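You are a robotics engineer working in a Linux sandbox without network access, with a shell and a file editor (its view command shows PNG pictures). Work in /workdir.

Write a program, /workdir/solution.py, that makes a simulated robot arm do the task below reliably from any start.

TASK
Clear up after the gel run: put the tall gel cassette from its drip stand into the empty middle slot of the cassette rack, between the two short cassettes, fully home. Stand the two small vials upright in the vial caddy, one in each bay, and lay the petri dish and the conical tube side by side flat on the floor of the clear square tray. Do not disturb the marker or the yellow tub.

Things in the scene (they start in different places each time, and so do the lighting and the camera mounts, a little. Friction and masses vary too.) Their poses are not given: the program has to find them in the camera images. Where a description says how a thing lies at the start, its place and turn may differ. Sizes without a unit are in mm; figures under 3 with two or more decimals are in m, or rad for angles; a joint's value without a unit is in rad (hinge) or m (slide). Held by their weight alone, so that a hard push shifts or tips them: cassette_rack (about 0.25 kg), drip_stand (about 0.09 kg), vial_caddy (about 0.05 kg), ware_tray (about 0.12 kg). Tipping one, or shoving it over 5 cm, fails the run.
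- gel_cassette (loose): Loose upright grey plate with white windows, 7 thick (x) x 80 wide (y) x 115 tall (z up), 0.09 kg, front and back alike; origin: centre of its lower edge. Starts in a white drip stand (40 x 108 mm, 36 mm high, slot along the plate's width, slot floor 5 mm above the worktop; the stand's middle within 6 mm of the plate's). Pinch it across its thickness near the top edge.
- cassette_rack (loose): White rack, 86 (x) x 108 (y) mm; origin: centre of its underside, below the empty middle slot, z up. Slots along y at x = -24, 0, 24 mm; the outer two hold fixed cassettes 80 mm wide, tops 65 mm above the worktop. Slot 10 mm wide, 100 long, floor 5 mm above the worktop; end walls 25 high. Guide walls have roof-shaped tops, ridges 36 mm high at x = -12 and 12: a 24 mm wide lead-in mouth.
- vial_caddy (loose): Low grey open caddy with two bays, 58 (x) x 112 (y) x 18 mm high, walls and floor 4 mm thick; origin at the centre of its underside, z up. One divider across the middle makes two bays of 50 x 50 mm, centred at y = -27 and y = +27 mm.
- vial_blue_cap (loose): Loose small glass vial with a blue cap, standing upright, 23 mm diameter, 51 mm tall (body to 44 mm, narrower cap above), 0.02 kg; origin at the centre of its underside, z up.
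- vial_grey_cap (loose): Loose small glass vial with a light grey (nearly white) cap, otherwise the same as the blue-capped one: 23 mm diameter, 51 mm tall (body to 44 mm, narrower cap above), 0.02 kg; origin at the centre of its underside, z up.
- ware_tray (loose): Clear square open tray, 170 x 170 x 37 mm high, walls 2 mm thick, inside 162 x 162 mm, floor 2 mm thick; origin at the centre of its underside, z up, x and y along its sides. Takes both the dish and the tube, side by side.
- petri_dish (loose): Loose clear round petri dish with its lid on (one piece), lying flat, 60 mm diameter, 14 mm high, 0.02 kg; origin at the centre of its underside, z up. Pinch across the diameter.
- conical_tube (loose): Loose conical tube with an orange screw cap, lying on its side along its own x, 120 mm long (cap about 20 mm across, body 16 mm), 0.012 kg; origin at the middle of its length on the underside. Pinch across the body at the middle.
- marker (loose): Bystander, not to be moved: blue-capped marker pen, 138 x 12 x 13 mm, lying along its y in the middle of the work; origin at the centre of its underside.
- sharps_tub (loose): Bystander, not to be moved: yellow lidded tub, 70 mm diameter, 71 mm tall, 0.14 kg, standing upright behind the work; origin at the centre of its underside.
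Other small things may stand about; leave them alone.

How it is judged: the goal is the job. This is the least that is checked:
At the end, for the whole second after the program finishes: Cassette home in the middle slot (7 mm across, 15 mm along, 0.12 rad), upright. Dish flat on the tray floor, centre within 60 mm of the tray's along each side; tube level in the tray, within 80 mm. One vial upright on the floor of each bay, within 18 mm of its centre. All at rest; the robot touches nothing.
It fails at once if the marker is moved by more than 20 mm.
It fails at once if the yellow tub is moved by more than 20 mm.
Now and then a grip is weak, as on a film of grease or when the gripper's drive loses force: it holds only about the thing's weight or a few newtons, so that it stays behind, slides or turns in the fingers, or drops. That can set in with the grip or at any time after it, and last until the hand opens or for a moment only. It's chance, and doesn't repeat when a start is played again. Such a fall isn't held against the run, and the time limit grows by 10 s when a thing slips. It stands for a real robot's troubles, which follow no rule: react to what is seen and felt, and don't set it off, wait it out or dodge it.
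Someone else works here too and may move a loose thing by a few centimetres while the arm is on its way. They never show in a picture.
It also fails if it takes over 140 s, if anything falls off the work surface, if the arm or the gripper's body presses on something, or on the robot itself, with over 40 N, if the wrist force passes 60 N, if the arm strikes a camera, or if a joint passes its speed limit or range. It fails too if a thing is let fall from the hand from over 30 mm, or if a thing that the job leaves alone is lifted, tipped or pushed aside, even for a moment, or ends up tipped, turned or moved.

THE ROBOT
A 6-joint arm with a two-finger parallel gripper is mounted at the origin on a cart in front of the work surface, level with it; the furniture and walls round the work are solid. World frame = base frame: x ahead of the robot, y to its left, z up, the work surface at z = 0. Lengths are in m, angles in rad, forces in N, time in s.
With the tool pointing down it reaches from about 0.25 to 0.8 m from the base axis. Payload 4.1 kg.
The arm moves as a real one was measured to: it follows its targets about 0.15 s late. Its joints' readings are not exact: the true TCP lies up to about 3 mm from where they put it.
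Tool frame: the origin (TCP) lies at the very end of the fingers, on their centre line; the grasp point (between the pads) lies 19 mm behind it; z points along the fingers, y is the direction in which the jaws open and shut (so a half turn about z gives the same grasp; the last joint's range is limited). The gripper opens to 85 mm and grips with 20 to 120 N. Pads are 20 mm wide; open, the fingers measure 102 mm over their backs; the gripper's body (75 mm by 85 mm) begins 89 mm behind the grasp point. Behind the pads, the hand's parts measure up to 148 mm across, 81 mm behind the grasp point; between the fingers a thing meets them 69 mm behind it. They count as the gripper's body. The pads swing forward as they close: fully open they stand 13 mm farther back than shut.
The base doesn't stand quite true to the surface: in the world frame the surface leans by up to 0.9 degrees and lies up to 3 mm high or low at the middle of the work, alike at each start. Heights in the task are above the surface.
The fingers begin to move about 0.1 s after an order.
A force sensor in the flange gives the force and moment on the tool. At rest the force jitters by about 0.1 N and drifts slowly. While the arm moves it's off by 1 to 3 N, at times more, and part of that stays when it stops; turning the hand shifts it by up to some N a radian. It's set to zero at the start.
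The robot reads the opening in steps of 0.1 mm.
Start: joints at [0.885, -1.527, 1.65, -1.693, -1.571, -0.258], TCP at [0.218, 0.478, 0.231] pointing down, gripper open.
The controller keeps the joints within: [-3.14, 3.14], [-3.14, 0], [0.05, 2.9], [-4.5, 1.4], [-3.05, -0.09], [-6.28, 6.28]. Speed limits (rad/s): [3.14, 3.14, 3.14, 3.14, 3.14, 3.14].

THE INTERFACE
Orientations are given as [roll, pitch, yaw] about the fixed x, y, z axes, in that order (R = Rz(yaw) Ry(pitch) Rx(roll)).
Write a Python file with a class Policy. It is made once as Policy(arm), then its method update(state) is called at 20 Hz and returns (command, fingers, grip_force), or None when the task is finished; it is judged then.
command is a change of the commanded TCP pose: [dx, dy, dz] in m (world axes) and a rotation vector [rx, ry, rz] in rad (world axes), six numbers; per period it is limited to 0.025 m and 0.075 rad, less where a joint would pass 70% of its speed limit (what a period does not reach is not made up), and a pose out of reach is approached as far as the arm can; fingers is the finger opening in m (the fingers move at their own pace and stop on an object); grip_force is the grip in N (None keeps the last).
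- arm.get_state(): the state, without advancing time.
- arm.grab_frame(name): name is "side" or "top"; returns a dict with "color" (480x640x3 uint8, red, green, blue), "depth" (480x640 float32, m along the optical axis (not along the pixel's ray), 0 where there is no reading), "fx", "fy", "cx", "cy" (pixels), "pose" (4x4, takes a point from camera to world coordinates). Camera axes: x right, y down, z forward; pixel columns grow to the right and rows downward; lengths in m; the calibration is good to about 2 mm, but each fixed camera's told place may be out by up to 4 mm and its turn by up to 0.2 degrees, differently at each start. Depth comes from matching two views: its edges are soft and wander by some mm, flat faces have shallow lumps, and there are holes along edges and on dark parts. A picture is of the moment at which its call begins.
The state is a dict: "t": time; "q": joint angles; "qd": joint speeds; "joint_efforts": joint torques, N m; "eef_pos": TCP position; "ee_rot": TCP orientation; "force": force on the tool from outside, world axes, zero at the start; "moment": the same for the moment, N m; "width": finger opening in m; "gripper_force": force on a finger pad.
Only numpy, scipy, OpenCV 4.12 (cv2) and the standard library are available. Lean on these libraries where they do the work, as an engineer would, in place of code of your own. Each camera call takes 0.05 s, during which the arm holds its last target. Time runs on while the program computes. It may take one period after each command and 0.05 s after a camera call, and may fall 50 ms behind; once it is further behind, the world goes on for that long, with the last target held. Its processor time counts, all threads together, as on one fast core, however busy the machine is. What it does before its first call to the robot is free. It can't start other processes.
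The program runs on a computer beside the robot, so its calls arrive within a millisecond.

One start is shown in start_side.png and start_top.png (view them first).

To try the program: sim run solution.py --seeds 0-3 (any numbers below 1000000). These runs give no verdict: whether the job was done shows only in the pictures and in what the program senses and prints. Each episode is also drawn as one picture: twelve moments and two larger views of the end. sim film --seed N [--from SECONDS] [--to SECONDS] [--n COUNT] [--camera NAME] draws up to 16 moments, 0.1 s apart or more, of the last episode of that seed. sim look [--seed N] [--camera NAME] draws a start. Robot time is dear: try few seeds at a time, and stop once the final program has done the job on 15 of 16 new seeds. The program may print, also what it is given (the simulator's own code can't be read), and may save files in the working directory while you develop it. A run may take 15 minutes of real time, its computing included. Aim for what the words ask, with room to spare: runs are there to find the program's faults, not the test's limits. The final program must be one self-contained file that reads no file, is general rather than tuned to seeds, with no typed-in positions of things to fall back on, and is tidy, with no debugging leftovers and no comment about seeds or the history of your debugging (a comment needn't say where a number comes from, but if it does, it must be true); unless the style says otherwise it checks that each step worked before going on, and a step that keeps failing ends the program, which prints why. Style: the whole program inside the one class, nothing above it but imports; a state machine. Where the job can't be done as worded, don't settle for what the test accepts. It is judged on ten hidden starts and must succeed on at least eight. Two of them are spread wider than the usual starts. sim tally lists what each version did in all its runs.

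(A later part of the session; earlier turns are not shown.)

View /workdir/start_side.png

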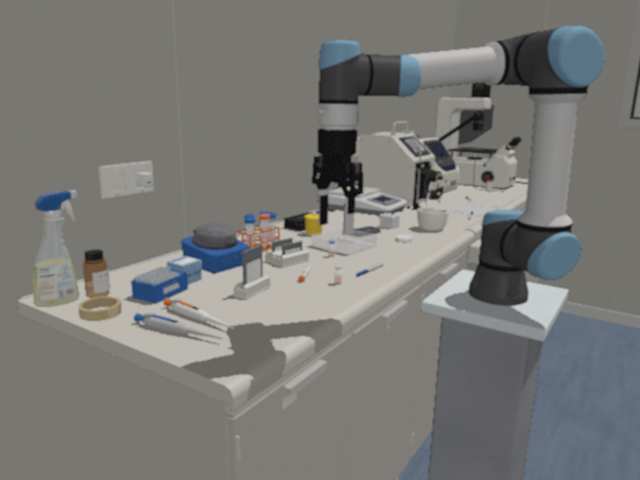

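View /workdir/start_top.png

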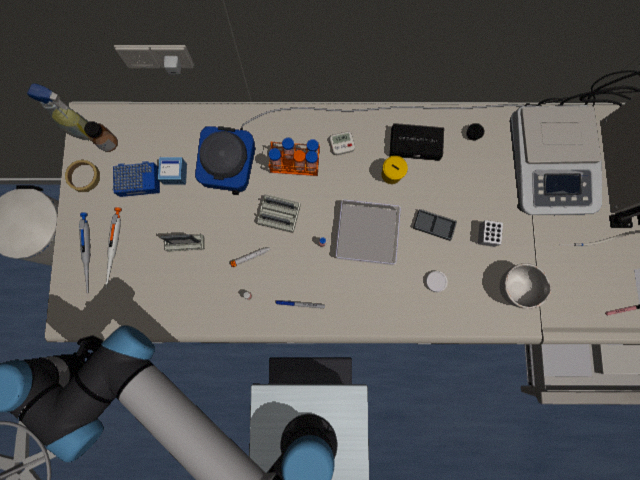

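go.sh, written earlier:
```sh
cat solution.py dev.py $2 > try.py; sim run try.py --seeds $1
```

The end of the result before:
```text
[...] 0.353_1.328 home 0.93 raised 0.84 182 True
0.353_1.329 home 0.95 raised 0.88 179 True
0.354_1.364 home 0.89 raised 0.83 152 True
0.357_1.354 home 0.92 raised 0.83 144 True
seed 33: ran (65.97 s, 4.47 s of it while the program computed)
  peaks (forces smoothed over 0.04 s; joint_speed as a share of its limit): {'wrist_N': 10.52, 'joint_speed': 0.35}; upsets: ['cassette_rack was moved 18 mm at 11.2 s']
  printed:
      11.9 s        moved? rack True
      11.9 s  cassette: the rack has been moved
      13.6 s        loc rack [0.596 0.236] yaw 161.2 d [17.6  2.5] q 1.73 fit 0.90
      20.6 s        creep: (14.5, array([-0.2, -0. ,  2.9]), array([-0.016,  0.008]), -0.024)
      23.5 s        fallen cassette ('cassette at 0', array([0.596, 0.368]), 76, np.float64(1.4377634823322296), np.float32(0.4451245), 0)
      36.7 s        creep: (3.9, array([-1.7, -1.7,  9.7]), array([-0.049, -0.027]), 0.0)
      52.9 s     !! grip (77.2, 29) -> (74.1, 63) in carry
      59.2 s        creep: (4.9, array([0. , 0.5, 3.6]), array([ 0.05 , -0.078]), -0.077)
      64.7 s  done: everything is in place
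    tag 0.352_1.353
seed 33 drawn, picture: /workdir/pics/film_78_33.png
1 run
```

```bash
cd /workdir && cat solution.py
```

```bash
cd /workdir && cat an4.py; cat rp.py; cat ld.py; cat go.sh; sim tally | tail -40
```

```text
from types import SimpleNamespace

import cv2
import numpy as np
from scipy import ndimage
from scipy.spatial import cKDTree
from scipy.spatial.transform import Rotation


class Policy:
    """Clears up after the gel run.

    A state machine: each state is a generator method that yields one motion command per period and
    returns the name of the next state.

        survey -> choose -> inspect -> reach -> grip -> carry -> set_down | insert -> release -> check -> choose
        choose -> finish       once a look at the whole bench shows everything in place
        choose -> give_up      once what is left cannot be found or has failed too often
        trouble with an empty hand -> recover -> survey;   with a full one -> look_again -> carry

    Things are kept in the top camera's x and y, with heights above the worktop. A hand pose is
    (x, y, z, yaw, tilt about the jaws' axis); `to_robot` takes it to the arm's own frame.
    """

    DT = .05
    CELL = .004                                  # height map: cell size, corner and number of cells
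    CORNER = np.array([.16, -.72])
    GRID = (190, 360)
    BENCH = (.5, 0), (.32, .62)                  # the area that is searched: its middle and half sizes
    SEARCH_CAP = .05                             # the coarse search ignores height above this
    ZOOM = 2                                     # the fine fit works on half pixels
    ARM_ABOVE = .15                              # anything seen higher than this is taken for the arm
    CRUISE = .175                                # fingertip height of the empty hand on its way
    CREEP = .012                                 # speed wherever a hard contact can happen
    FLANGE, WRIST = .208, .308                   # how far these lie behind the TCP
    GRIP = 25.                                   # light, so that a held thing slides before forces get high
    TRIES = 5
    HOME = {"dish": "tray", "tube": "tray", "blue vial": "caddy", "grey vial": "caddy", "cassette": "rack"}
    DARK_AND_LOW = ("caddy", "cassette at 0")                # told by colour more than by height
    PART_OF = {("stand", "cassette"), ("rack", "racked cassette")}
    SEARCH_ORDER = ("rack", "cassette", "tray", "tube", "marker", "dish", "blue vial", "grey vial", "caddy")

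    def __init__(self, arm):
        cv2.setNumThreads(1)
        self.arm = arm
        self.models = self.make_models()
        self.things = {}
        self.plane = self.view = self.side = self.clutter = None
        self.bystanders = np.zeros(self.GRID, bool)          # where other things stood at the start
        self.offset, self.offset_rows = np.zeros(2), []      # camera xy minus arm xy
        self.touches = []                                    # (xy, felt minus seen worktop height)
        self.tries = dict.fromkeys([*self.HOME, "survey"], 0)
        self.job = self.now = self.target = self.reason = self.alarm = None
        self.holding = self.surveyed = False
        self.forces, self.idle = [], np.zeros(3)             # recent force readings; the one in free air
        self.opening, self.grip_force = .085, self.GRIP
        self.enter("survey")

    # ------------------------------------------------------------------ the state machine

    def enter(self, state):
        self.state, self.steps = state, getattr(self, state)()

    def update(self, state):
        self.now = state
        self.forces = self.forces[-4:] + [np.array(state["force"])]
        if self.target is None:
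            self.target = np.r_[state["eef_pos"], state["ee_rot"][2], 0.]
        if self.holding and state["width"] < .5 * self.job.width:
            self.holding = False
            self.enter(self.trouble("slipped out of the fingers"))
        while True:
            try:
                return next(self.steps), self.opening, self.grip_force
            except StopIteration as end:
                if end.value is None:
                    return None
                self.enter(end.value)

    def say(self, text):
        print(f"{self.now['t']:6.1f} s  {text}")

    def trouble(self, what):
        self.reason = f"{self.job.name}: {what}"
        self.say(self.reason)
        return "look_again" if self.holding else "recover"

    def survey(self):
        """Find every thing, with the arm out of the camera's way."""
        if self.things:
            yield from self.park()
        yield from self.wait(.15)
        self.look()
        missing = [name for name in self.SEARCH_ORDER if not self.locate(name, anywhere=True)]
        for name in set(missing) & set(self.HOME):
            self.things.pop(name, None)
        missing = [name for name in missing
                   if not (self.locate(name, anywhere=True) or self.locate_fallen(name) or name == "marker")]
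        self.map_clutter(not missing and not self.bystanders.any())
        self.tries["survey"] = self.tries["survey"] + 1 if missing else 0
        if missing:
            self.reason = "cannot find the " + ", ".join(missing)
            self.say(self.reason)
            if self.tries["survey"] < 3:
                return "survey"
        self.surveyed = True
        return "choose"

    def choose(self):
        """Take the next thing that is not yet in place: one that may roll first, a hemmed-in one last."""
        yield from ()                                        # this state takes no time
        undone = [name for name in self.HOME if not self.in_place(name)]
        if not undone:
            return "finish" if self.surveyed else "survey"
        able = [name for name in undone if name in self.things and self.HOME[name] in self.things
                and self.tries[name] < self.TRIES]
        if not able:
            return "give_up"
        room = {}
        for name in sorted(able, key=lambda name: self.things[name].model == name):
            room[name] = self.plan_grasp(name).room
            if room[name] > .006:
                break
        name = max(room, key=room.get)
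        self.tries[name] += 1
        self.job = SimpleNamespace(name=name)
        return "inspect"

    def inspect(self):
        """Look again from close by, as things may have been moved, and plan the grasp."""
        name = self.job.name
        self.surveyed = False
        thing = self.things[name]
        if not (yield from self.look_at(name, thing.xy)):
            return self.trouble("is not seen where it was")
        if self.in_place(name):
            return "choose"
        self.job = self.plan_grasp(name)
        self.job.watch = self.alarm != name or np.linalg.norm(self.things[name].xy - thing.xy) > .004
        self.alarm = None
        if self.job.room < .001 and not self.job.spare:
            return self.trouble("no room for the fingers")
        return "reach"

    def reach(self):
        """Bring the open fingers down round the thing, slowly wherever they could land on something."""
        job = self.job
        self.opening = job.opening
        pose = self.to_robot(job.pose)
        worktop = pose[2] - job.pose[2] + self.droop(job.opening, pose[4])
        doubt = .004 if self.touches else .011
        if not ((yield from self.travel(pose, max(self.target[2], worktop + self.CRUISE)))
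                and (yield from self.move(self.at(pose, worktop + job.top + doubt + .002)))):
            return self.trouble("bumped into something on the way")
        yield from self.settle()
        if job.watch and self.has_moved(job.name):
            self.say(f"{job.name}: seems to have been moved")
            self.alarm = job.name
            self.tries[job.name] -= .5
            return "choose"
        jaws = self.turn(pose[3])[:, 1]
        lowest = worktop - 2 * doubt if job.probe else max(pose[2], worktop + job.slow - doubt - .003)
        for _ in range(4):
            contact = yield from self.creep(lowest)
            if contact is None or contact.z < worktop + job.highest + doubt:
                break
            on_thing = contact.z - worktop < self.models[job.thing.model].height + doubt
            pose[:2] += .0025 * np.sign(contact.lever @ jaws) * (1 if on_thing else -1) * jaws
            yield from self.move(self.at(pose, contact.z + .003))
            yield from self.settle()
        else:
            return self.trouble("a finger keeps landing on something")
        if contact is None and job.probe:
            return self.trouble("the fingers did not find the worktop beside it")
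        if contact is not None:
            if job.probe and job.thing.model == job.name:
                job.touches = [(job.pose[:2], contact.z - worktop + self.felt_height(job.pose[:2]))]
            pose[2] = contact.z + .0015 + self.droop(job.width, pose[4]) - self.droop(job.opening, pose[4])
        if not (yield from self.move(pose, .06)):
            return self.trouble("a finger met something")
        yield from self.settle()
        return "grip"

    def grip(self):
        """Close the fingers, the last part slowly, and check by their opening that the thing is between them."""
        job = self.job
        self.grip_force = self.GRIP
        for opening in np.arange(min(job.opening, job.width + .016), job.width - .002, -.003):
            self.opening = opening
            yield np.zeros(6)
            for _ in range(10):
                if self.now["width"] > opening + .016:
                    yield np.zeros(6)
        yield from self.fingers(0.)
        width = self.now["width"]
        if not max(job.width - .007, .003) < width < job.width + .0005:
            yield from self.fingers(job.opening)
            return self.trouble(f"the fingers closed to {width * 1000:.0f} mm")
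        if self.now["gripper_force"] < .4 * self.GRIP:
            yield from self.fingers(job.opening)
            return self.trouble("the grip feels weak")
        self.touches += job.touches
        job.picked, job.offset, job.looks = self.target.copy(), self.offset.copy(), 0
        if self.things.pop(job.name).model == "cassette":
            self.things["stand"] = SimpleNamespace(model="stand", xy=job.thing.xy, yaw=job.thing.yaw)
        self.holding = True
        return "carry"

    def carry(self):
        """Carry the thing, no higher than need be, to just above its place."""
        job = self.job
        home = self.HOME[job.name]
        job.place = self.plan_lay_down() if job.lay_down else self.plan_place()
        pose = self.to_robot(job.place.pose)
        if not (yield from self.travel(pose, self.carry_height(job.place.pose[:2]))):
            return self.trouble("bumped into something while carried")
        if job.width > .07 and not job.lay_down:             # a plate held by its edges pivots easily
            self.grip_force = 2 * self.GRIP
        if not job.lay_down:
            yield from self.wait(.1)
            moved = self.has_moved(home)
            if (moved and job.looks < 2) or (moved is None and job.looks == 0):
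                return self.trouble(f"the {home} has been moved" if moved else f"the {home} is out of sight")
        if not (yield from self.move(self.at(pose, pose[2] + job.place.lead))):
            return self.trouble("bumped into something while lowered")
        yield from self.settle()
        return "insert" if home == "rack" and not job.lay_down else "set_down"

    def look_again(self):
        """Keep hold of the thing, get clear and find its place afresh."""
        job = self.job
        job.looks += 1
        if job.looks > 3:
            return "give_up"
        yield from self.look_at(self.HOME[job.name])
        return "carry"

    def set_down(self):
        """Lower the thing until it is felt to stand on the floor of its place."""
        job = self.job
        pose = self.to_robot(job.place.pose)
        contact = yield from self.creep(pose[2] - .008, 1.5)
        if contact is not None:
            if contact.z > pose[2] + .009 and not (job.looks or job.swing or job.lay_down):
                return self.trouble("touched down too early")
            yield from self.move(self.at(pose, contact.z + .0005))
        return "release"

    def insert(self):
        """Feel the cassette into the slot, giving way to whatever stops it short of home."""
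        pose = self.to_robot(self.job.place.pose)
        across, along = self.turn(self.things["rack"].yaw).T
        flats = []
        for stops in range(12):
            contact = yield from self.creep(pose[2] - .008)
            short = 0 if contact is None else contact.z - pose[2]
            if short < .005:
                break
            if (short > .04 or stops == 3) and not self.job.looks:
                return self.trouble("is stopped well short of home")
            push, step = contact.force[:2] @ across / max(contact.force[2], 1), np.zeros(5)
            if abs(push) > .35:                              # the sloping roof of a guide wall
                step[:2] = np.clip(short - .022, .002, .004) * np.sign(push) * across
                step[3] = .012 * np.sign(contact.twist) * (abs(contact.twist) > .03)
                flats = []
            else:                                            # an end wall, a ridge, or the floor after a slip
                flats.append(short)
                if len(flats) >= 4 and np.ptp(flats[-4:]) < .002:
                    break
                step[:2] = -.005 * np.sign(contact.lever @ along) * along if len(flats) % 2 else \
                    .003 * np.sign(push) * across
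            yield from self.move(self.at(self.target + step, contact.z + .003))
            yield from self.settle()
        else:
            return self.trouble("will not go into the slot")
        if contact is not None:
            yield from self.move(self.at(self.target, contact.z + .0005))
        return "release"

    def release(self):
        job = self.job
        yield from self.settle()
        self.holding = False
        job.left = self.target.copy()
        yield from self.fingers(job.place.opening)
        self.things[job.name] = job.place.thing
        if not (yield from self.rise()):
            return self.trouble("the fingers caught on something")
        return "choose" if job.lay_down else "check"

    def check(self):
        """See that the thing is where it was put; just where also tells the camera's offset."""
        job = self.job
        waiting = [self.things[name].xy for name in self.HOME if name in self.things and not self.in_place(name)]
        if not waiting:
            return "survey"
        yield from self.look_at(self.HOME[job.name], waiting[0])
        if not (self.things[job.name] is not job.place.thing and self.in_place(job.name)):
            return self.trouble("is not in place after being set down")
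        self.say(f"{job.name}: in place")
        self.learn_offset()
        return "choose"

    def recover(self):
        """Stop, and take the empty hand straight up."""
        yield from self.wait(.3)
        yield from self.rise()
        return "survey"

    def finish(self):
< truncated lines 311-888 >
...    """Columns of points for whatever stands about besides the known things."""
        heights = self.without(self.things.values(), 7)
        heights *= cv2.blur(heights, (3, 3)) > .008
        if first:
            self.bystanders = heights > 0
        self.clutter = np.vstack([
            np.c_[np.argwhere(heights > z) * self.CELL + self.CORNER, np.minimum(heights[heights > z], z + .01)]
            for z in np.arange(0, self.ARM_ABOVE, .01)])

    def candidates(self, model, heights, near, within):
        """Coarse search: the places where a model best explains the height map."""
        m = self.models[model]
        half = len(m.templates[0][0]) // 2
        lo = np.maximum(np.int32((np.subtract(near, within) - self.CORNER) / self.CELL), 0)
        hi = np.int32((np.add(near, within) - self.CORNER) / self.CELL) + 2 * half + 2
        tall, red = (np.pad(image, half)[lo[0]:hi[0], lo[1]:hi[1]] for image in (heights, self.view.red))
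        heights = np.minimum(tall, self.SEARCH_CAP)
        scores = []
        for shape, mask, tint in m.templates:
            score = (2 * cv2.matchTemplate(heights, shape, cv2.TM_CCORR)
                     - cv2.matchTemplate(heights ** 2, mask, cv2.TM_CCORR)) / (shape ** 2).sum()
            if m.period and tint.any():
                score += np.clip(cv2.matchTemplate(red, tint, cv2.TM_CCORR) / (tint ** 2).sum(), -.4, .4)
            scores.append(score)
        best, which = np.max(scores, 0), np.argmax(scores, 0)
        if m.height > .1:                                    # a tall plate hides part of its own template
            best += 6 * np.clip(cv2.dilate(tall, np.ones((5, 5)))[half:-half, half:-half] - self.SEARCH_CAP, 0, .04)
        peaks = sorted(map(tuple, np.argwhere((best == ndimage.maximum_filter(best, 13)) & (best > .1))),
                       key=lambda p: -best[p])
        spots = [SimpleNamespace(model=model, xy=self.CORNER + (lo + p) * self.CELL, yaw=m.yaws[which[p]])
                 for p in peaks]
        return [spot for spot in spots if np.linalg.norm(spot.xy) < .82]

    @staticmethod
    def edges(image):
        """Edge strength and direction (as a doubled angle, so that light-dark equals dark-light)."""
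        gx, gy = (cv2.Sobel(image, cv2.CV_32F, *d, scale=1 / 8) for d in ((1, 0), (0, 1)))
        mean = np.full((1, image.shape[2]), 1 / image.shape[2])
        xx, yy, xy = (cv2.transform(a * b, mean) for a, b in ((gx, gx), (gy, gy), (gx, gy)))
        norm = xx + yy + .025 ** 2
        return (xx - yy) / norm, 2 * xy / norm

    def refine(self, guess, contents=(), beside=()):
        """Fine fit: draw the model as the top camera would see it; match height, colour and edges.

        Its contents are left out of the match; they and the things beside it do not count against the fit.
        `fit` is the share of the model's height pattern that is seen; `tall` and `tinted` are the seen height
        and redness as multiples of the model's.
        """
        m, view, zoom, slack = self.models[guess.model], self.view, self.ZOOM, 5 * self.ZOOM
        turns = np.radians(np.arange(-9, 10, 3)) if m.period else np.zeros(1)
        pixels = [self.project(self.placed(guess, turned=turned)) for turned in turns]
        lo = np.floor(np.min(pixels, (0, 1))) - 4
        size = np.int32(np.ceil(np.max(pixels, (0, 1))) + 5 - lo) * zoom
        warp = np.c_[np.eye(2) / zoom, lo - slack / zoom]

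        def crop(image):
            return cv2.warpAffine(np.float32(image), warp, tuple(size + 2 * slack), borderMode=cv2.BORDER_REPLICATE,
                                  flags=cv2.INTER_LINEAR | cv2.WARP_INVERSE_MAP)

        color = np.log(crop(view.color) + 10)
        shown, known, height = crop(~view.hidden), crop(view.known), crop(view.height)

        def clear_of(things):
            covered = np.zeros(shown.shape, np.uint8)
            for other in things:
                if np.linalg.norm(other.xy - guess.xy) < m.radius + self.models[other.model].radius + .03:
                    where = (self.project(self.placed(other)) - lo) * zoom + slack
                    covered |= self.paint(self.models[other.model], where, shown.shape)[..., 0] > .005
            return cv2.dilate(covered, np.ones((4 * zoom + 1,) * 2)) == 0

        shown *= clear_of(contents)
        height = np.where(known > .3, height / np.maximum(known, .3),
                          cv2.blur(height, (9, 9)) / np.maximum(cv2.blur(known, (9, 9)), .01))
        grey, red = color.mean(2), color[..., 0] - color[..., 1]
        seen = [height, np.clip(grey - np.median(grey), -1, .3), red - np.median(red), *self.edges(color)]
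        seen = [image * shown for image in seen]
        terms, drawn = [], []
        for p in pixels:
            image = self.paint(m, (p - lo) * zoom, tuple(size[::-1]))
            mask = cv2.dilate(np.float32(image[..., 0] > .003), np.ones((6 * zoom + 1,) * 2))
            tone = cv2.GaussianBlur(image[..., 1:], (0, 0), .6 * zoom)
            want = [cv2.GaussianBlur(image[..., 0], (0, 0), 1.3 * zoom), tone[..., 0], tone[..., 1]]
            want = [(w - (w * mask).sum() / mask.sum()) * mask for w in want] + list(self.edges(tone))
            match = [cv2.matchTemplate(s, w, cv2.TM_CCORR) for s, w in zip(seen, want)]
            energy = [(w ** 2).sum() + 1e-6 for w in want]
            terms.append([match[0] / energy[0], match[1] / energy[1], match[2] / max(energy[2], 5),
                          (match[3] + match[4]) / (energy[3] + energy[4])])
            drawn.append((want, mask > 0))
        scores = np.tensordot([1, .5, .5, 1], terms, (0, 1))
        peak = np.unravel_index(scores.argmax(), scores.shape)
        exact = np.array(peak, float)
        for axis in range(3):
            line = scores[peak[:axis] + (slice(None),) + peak[axis + 1:]]
            if 0 < peak[axis] < len(line) - 1:
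                a, b, c = line[peak[axis] - 1:peak[axis] + 2]
                exact[axis] += (a - c) / (2 * (a - 2 * b + c) - 1e-9)
        middle = np.r_[guess.xy, m.height / 2]
        jacobian = (self.project(middle + .01 * np.eye(3)[:2]) - self.project(middle)).T / .01
        found = SimpleNamespace(model=guess.model, yaw=guess.yaw + np.interp(exact[0], np.arange(len(turns)), turns),
                                xy=guess.xy + np.linalg.solve(jacobian, (exact[:0:-1] - slack) / zoom))
        want, mask = drawn[peak[0]]
        window = np.s_[peak[1]:peak[1] + size[1], peak[2]:peak[2] + size[0]]
        power = [w ** 2 for w in want[:3]] + [want[3] ** 2 + want[4] ** 2]
        in_sight = [max((p * shown[window]).sum() / (p.sum() + 1e-9), .5) for p in power]
        found.tall, dark, found.tinted, edged = np.array(terms)[peak[0], :, peak[1], peak[2]] / in_sight
        mask, want = mask & ((shown * clear_of(beside))[window] > .9), want[0]
        found.fit = 1 - np.var((height[window] - want)[mask]) / np.var(want[mask]) if mask.sum() > 30 else -1.
        if guess.model in self.DARK_AND_LOW:
            found.quality = .3 * max(found.fit, 0) + min(edged, 1) + .5 * min(dark, 1)
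        else:
            found.quality = found.fit + min(edged, 1) + .5 * min(found.tinted, 1)
        return found

    def fit(self, name, guess):
        """Refine a guess at a thing, allowing for what is known to be in it or beside it."""
        others = {other: thing for other, thing in self.things.items()
                  if other != name and thing.model != guess.model and (other, guess.model) not in self.PART_OF}
        contents = [thing for other, thing in others.items() if self.HOME.get(other) == name]
        found = self.refine(guess, contents, others.values())
        if np.linalg.norm(found.xy - guess.xy) > .011 or abs(found.yaw - guess.yaw) > .15:
            found = self.refine(found, contents, others.values())     # it had come to the end of its range
        return found

    def search(self, name, model, area=BENCH):
        """The best believable fit of a model among the coarse search's candidates, or None."""
        under = () if model == name and "vial" not in name else (self.HOME.get(name),)
        heights = self.without([thing for other, thing in self.things.items()
                                if other not in (name, "stand", *under) and thing.model != model], 3)
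        fits = []
        for guess in self.candidates(model, heights * ~self.bystanders, *area)[:8]:
            turns = (0, np.pi) if model == "cassette at 0" else (0,)     # only its window tells its ends apart
            fits += [self.fit(name, SimpleNamespace(model=model, xy=guess.xy, yaw=guess.yaw + turn)) for turn in turns]
            if max(fit.quality for fit in fits) > 1.35 and (len(fits) > 1 or "vial" not in name):
                break
        return max((fit for fit in fits if self.believable(name, fit)), key=lambda fit: fit.quality, default=None)

    def plate_top(self, holder):
        """Points over the middle of a stand or rack that are higher than the rack's own cassettes."""
        points = self.view.points[self.view.known & (self.view.height > .066)]
        return points[(abs((points[:, :2] - holder.xy) @ self.turn(holder.yaw)) < (.032, .054)).all(1)]

    def believable(self, name, found):
        """Whether a fit is good enough to act on, and is not a look-alike that was there from the start."""
        cells = np.int32((self.placed(found, "solid")[:, :2] - self.CORNER) / self.CELL + .5)
        if found.quality < .9 or self.bystanders[tuple(cells.clip(0, np.subtract(self.GRID, 1)).T)].mean() > .3:
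            return False
        if name == "cassette" and self.models[found.model].pitch is None:
            if found.model == "racked cassette":
                raised = self.refine(SimpleNamespace(model="perched cassette", xy=found.xy, yaw=found.yaw))
                if raised.fit > found.fit + .02:
                    return False
            return len(self.plate_top(found)) > 15 and found.fit > .6
        if found.model == name and name in self.HOME and not (found.fit > .4 and .5 < found.tall < 1.45):
            return False
        return "vial" not in name or found.tinted > .15

    def keep(self, name, found):
        found.marks = [self.marks(view, found) for view in (self.side, self.view)]
        self.things[name] = found
        if found.model == "cassette":
            self.things.pop("stand", None)

    def locate(self, name, anywhere=False):
        """Update where a thing is from the last look; False if it is not seen."""
        last = self.things.get(name)
        if last is None:
            found = self.search(name, name)
        elif last.model == "perched cassette":
            return self.locate_in_rack()
        else:
            model = last.model
            if name == "rack":
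                racked = getattr(self.things.get("cassette"), "model", None) == "racked cassette"
                model = "racked cassette" if racked or len(self.plate_top(last)) > 15 else "rack"
            found = self.fit(name, SimpleNamespace(model=model, xy=last.xy, yaw=last.yaw))
            if not self.believable(name, found):
                found = None
            if found is None or found.quality < 1.1 or np.linalg.norm(found.xy - last.xy) > .005:
                found = self.search(name, model, self.BENCH if anywhere else (last.xy, .08)) or found
        if found:
            self.keep(name, found)
        return bool(found)

    def locate_in_rack(self):
        """Find the cassette standing in the rack, whether home or not."""
        rack = self.things.get("rack")
        top = self.plate_top(rack) if rack else ()
        if len(top) <= 15:
            return False
        found = self.refine(SimpleNamespace(model="racked cassette", xy=rack.xy, yaw=rack.yaw))
        if not self.believable("cassette", found):
            found = SimpleNamespace(model="perched cassette", xy=top[:, :2].mean(0), yaw=rack.yaw)
        self.keep("cassette", found)
        return True

    def locate_fallen(self, name):
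        """Find a thing that has been dropped and lies on its side, or leans on something."""
        if name == "cassette" and self.locate_in_rack():
            return True
        fits = [fit for model in self.models if model.startswith(f"{name} at") and (fit := self.search(name, model))]
        if fits:
            self.keep(name, max(fits, key=lambda fit: fit.quality + (self.models[fit.model].pitch == 0)
                                * (-.3 if self.over_caddy(fit) else .1)))
        return bool(fits)

    @staticmethod
    def slopes(color, centre, size):
        """Colour gradients of a patch, which shadows change less than the colours themselves."""
        patch = np.log(cv2.getRectSubPix(color, tuple(map(int, size)), tuple(map(float, centre))) + 10)
        patch = cv2.transform(patch, np.array([[.33, .33, .33], [1, -1, 0], [0, -1, 1]]))
        return [np.tanh(cv2.Sobel(patch, cv2.CV_32F, *d) / .6) for d in ((1, 0), (0, 1))]

    def marks(self, view, thing):
        """The patch of a picture that shows a thing, to tell later that it is still there; None if mostly hidden."""
        corners = self.placed(thing)
        pixels = self.project(corners, view)
        lo = np.floor(pixels.min(0)) - 4
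        size = np.int32(pixels.max(0) + 5 - lo)
        mask = np.zeros(size[::-1], np.float32)
        cv2.fillConvexPoly(mask, cv2.convexHull(np.int32(np.round(pixels - lo))), 1)
        mask = cv2.dilate(mask, np.ones((5, 5)))
        centre, whole = lo + (size - 1) / 2, mask.sum()
        depth = cv2.getRectSubPix(np.where(view.valid, view.depth, np.float32(9)), tuple(map(int, size)), tuple(centre))
        in_front = depth < ((corners - view.pose[:3, 3]) @ view.pose[:3, 2]).min() - .03
        mask *= cv2.dilate(np.uint8(in_front), np.ones((7, 7))) == 0
        if mask.sum() < .4 * whole:
            return None
        return centre, size, mask, [g * mask[..., None] for g in self.slopes(view.color, centre, size)]

    def has_moved(self, name):
        """Whether a camera finds the thing's patch clearly better elsewhere; None if neither finds it at all."""
        span, verdict = 22, None
        for camera, marks in zip(("side", "top"), self.things[name].marks):
            if marks is None:
                continue
            centre, size, mask, then = marks
            now = self.slopes(np.float32(self.arm.grab_frame(camera)["color"]), centre, size + 2 * span)
            common = sum(cv2.matchTemplate(a, b, cv2.TM_CCORR) for a, b in zip(now, then))
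            energy = cv2.matchTemplate(sum((a ** 2).sum(2) for a in now), mask, cv2.TM_CCORR)
            match = 2 * common / (energy + sum((b ** 2).sum() for b in then))
            shift = abs(np.array(np.unravel_index(match.argmax(), match.shape)) - span).max()
            if shift > 1 and match.max() > max(.6 if name == "dish" else .45, match[span, span] + .12):
                return True
            if shift <= 1 and match.max() > .35:
                verdict = False
        return verdict
```

```text
from rp import *
import os
for tag in sorted(os.listdir('logs')):
    log,fr=load(tag)
    if not any(r[1]=='insert' for r in log) or log[-1][1]!='finish': continue
    L=looks(fr);ts=sorted(L);p=at(fr,0);p=at(fr,ts[-1],p);p.things.pop('cassette')
    r=p.search('rack','racked cassette');b=p.refine(N(model='perched cassette',xy=r.xy,yaw=r.yaw))
    print(tag,'home %.2f raised %.2f'%(r.fit,b.fit),len(p.plate_top(r)),p.believable('cassette',r))
# replay helper: policy looking at the logged frames of time t
from ld import *
from solution import Policy
from t2 import Arm
from types import SimpleNamespace as N
np.set_printoptions(precision=3,suppress=True,linewidth=200)
_m=Policy(None).models;Policy.make_models=lambda s:_m
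def looks(fr):
    o={}
    for t,s,n,f in fr: o.setdefault(t,{'top':[],'side':[],'s':s})[n].append(f)
    return {t:v for t,v in o.items() if len(v['top'])>=3}
def at(fr,t,p=None):
    L=looks(fr)
    if p is None: p=Policy(Arm(L[min(L)]));p.look();[p.locate(n,True) for n in p.SEARCH_ORDER]
    p.arm=Arm(L[min(L,key=lambda k:abs(k-t))]);p.look();return p
import pickle,glob,numpy as np,cv2
np.set_printoptions(precision=1,suppress=True,linewidth=200)
def load(tag):
    return pickle.load(open(f'logs/{tag}/log.pkl','rb')),sum([pickle.load(open(f,'rb')) for f in sorted(glob.glob(f'logs/{tag}/f*.pkl'))],[])
def show(log,a,b,k=1):
    for r in log[::k]:
        if a<=r[0]<=b: print('%.2f %-8s'%r[:2],r[2][:3]*1e3,r[3]*1e3,'F',r[4],'M',r[5]*100,'w %.1f gf %.1f'%(r[6]*1e3,r[7]))
def crop(f,p,R=30,z=4):
    c=(np.array(p)-f['pose'][:3,3])@f['pose'][:3,:3];u=c[0]/c[2]*f['fx']+f['cx'];v=c[1]/c[2]*f['fy']+f['cy']
    return cv2.resize(cv2.getRectSubPix(f['color'],(2*R,2*R),(round(u)+.5,round(v)+.5)),None,fx=z,fy=z,interpolation=cv2.INTER_CUBIC)[...,::-1].copy()
def sheet(T,n,fn='a.png'):
    T=T+[T[0]*0]*(-len(T)%n);cv2.imwrite(fn,np.vstack([np.hstack(T[i:i+n]) for i in range(0,len(T),n)]))
def lab(im,t): return cv2.putText(im,t,(2,12),0,.45,(0,255,255),1)
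cat solution.py dev.py $2 > try.py; sim run try.py --seeds $1
versions 1-9: 51 runs
version 10, try.py: 1 runs, on seeds 7; peak wrist force 36 N, highest fall 0 mm, largest shift of a thing to be left alone 1 mm
version 11, try.py: 2 runs, on seeds 7-8; peak wrist force 28 N, highest fall 0 mm, largest shift of a thing to be left alone 2 mm
version 12, try.py: 1 runs, on seeds 12; peak wrist force 8 N, highest fall 0 mm, largest shift of a thing to be left alone 0 mm
version 13, try.py: 1 runs, on seeds 13; peak wrist force 13 N, highest fall 0 mm, largest shift of a thing to be left alone 1 mm
version 14, try.py: 1 runs, on seeds 14; peak wrist force 8 N, highest fall 0 mm, largest shift of a thing to be left alone 0 mm
version 15, try.py: 2 runs, on seeds 15-16; peak wrist force 27 N, highest fall 5 mm, largest shift of a thing to be left alone 0 mm
version 16, try.py: 2 runs, on seeds 17-18; peak wrist force 8 N, highest fall 0 mm, largest shift of a thing to be left alone 0 mm
version 17, try.py: 1 runs, on seeds 18; peak wrist force 13 N, highest fall 3 mm, largest shift of a thing to be left alone 0 mm
version 18, try.py: 1 runs, on seeds 18; peak wrist force 11 N, highest fall 3 mm, largest shift of a thing to be left alone 0 mm
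version 19, try.py: 6 runs, on seeds 19-24; peak wrist force 30 N, highest fall 0 mm, largest shift of a thing to be left alone 5 mm
version 20, try.py: 8 runs, on seeds 25-32; peak wrist force 31 N, highest fall 0 mm, largest shift of a thing to be left alone 6 mm
version 21, try.py: 1 runs, on seeds 33; peak wrist force 10 N, highest fall 42 mm, largest shift of a thing to be left alone 0 mm
The program as it stands hasn't run.
```

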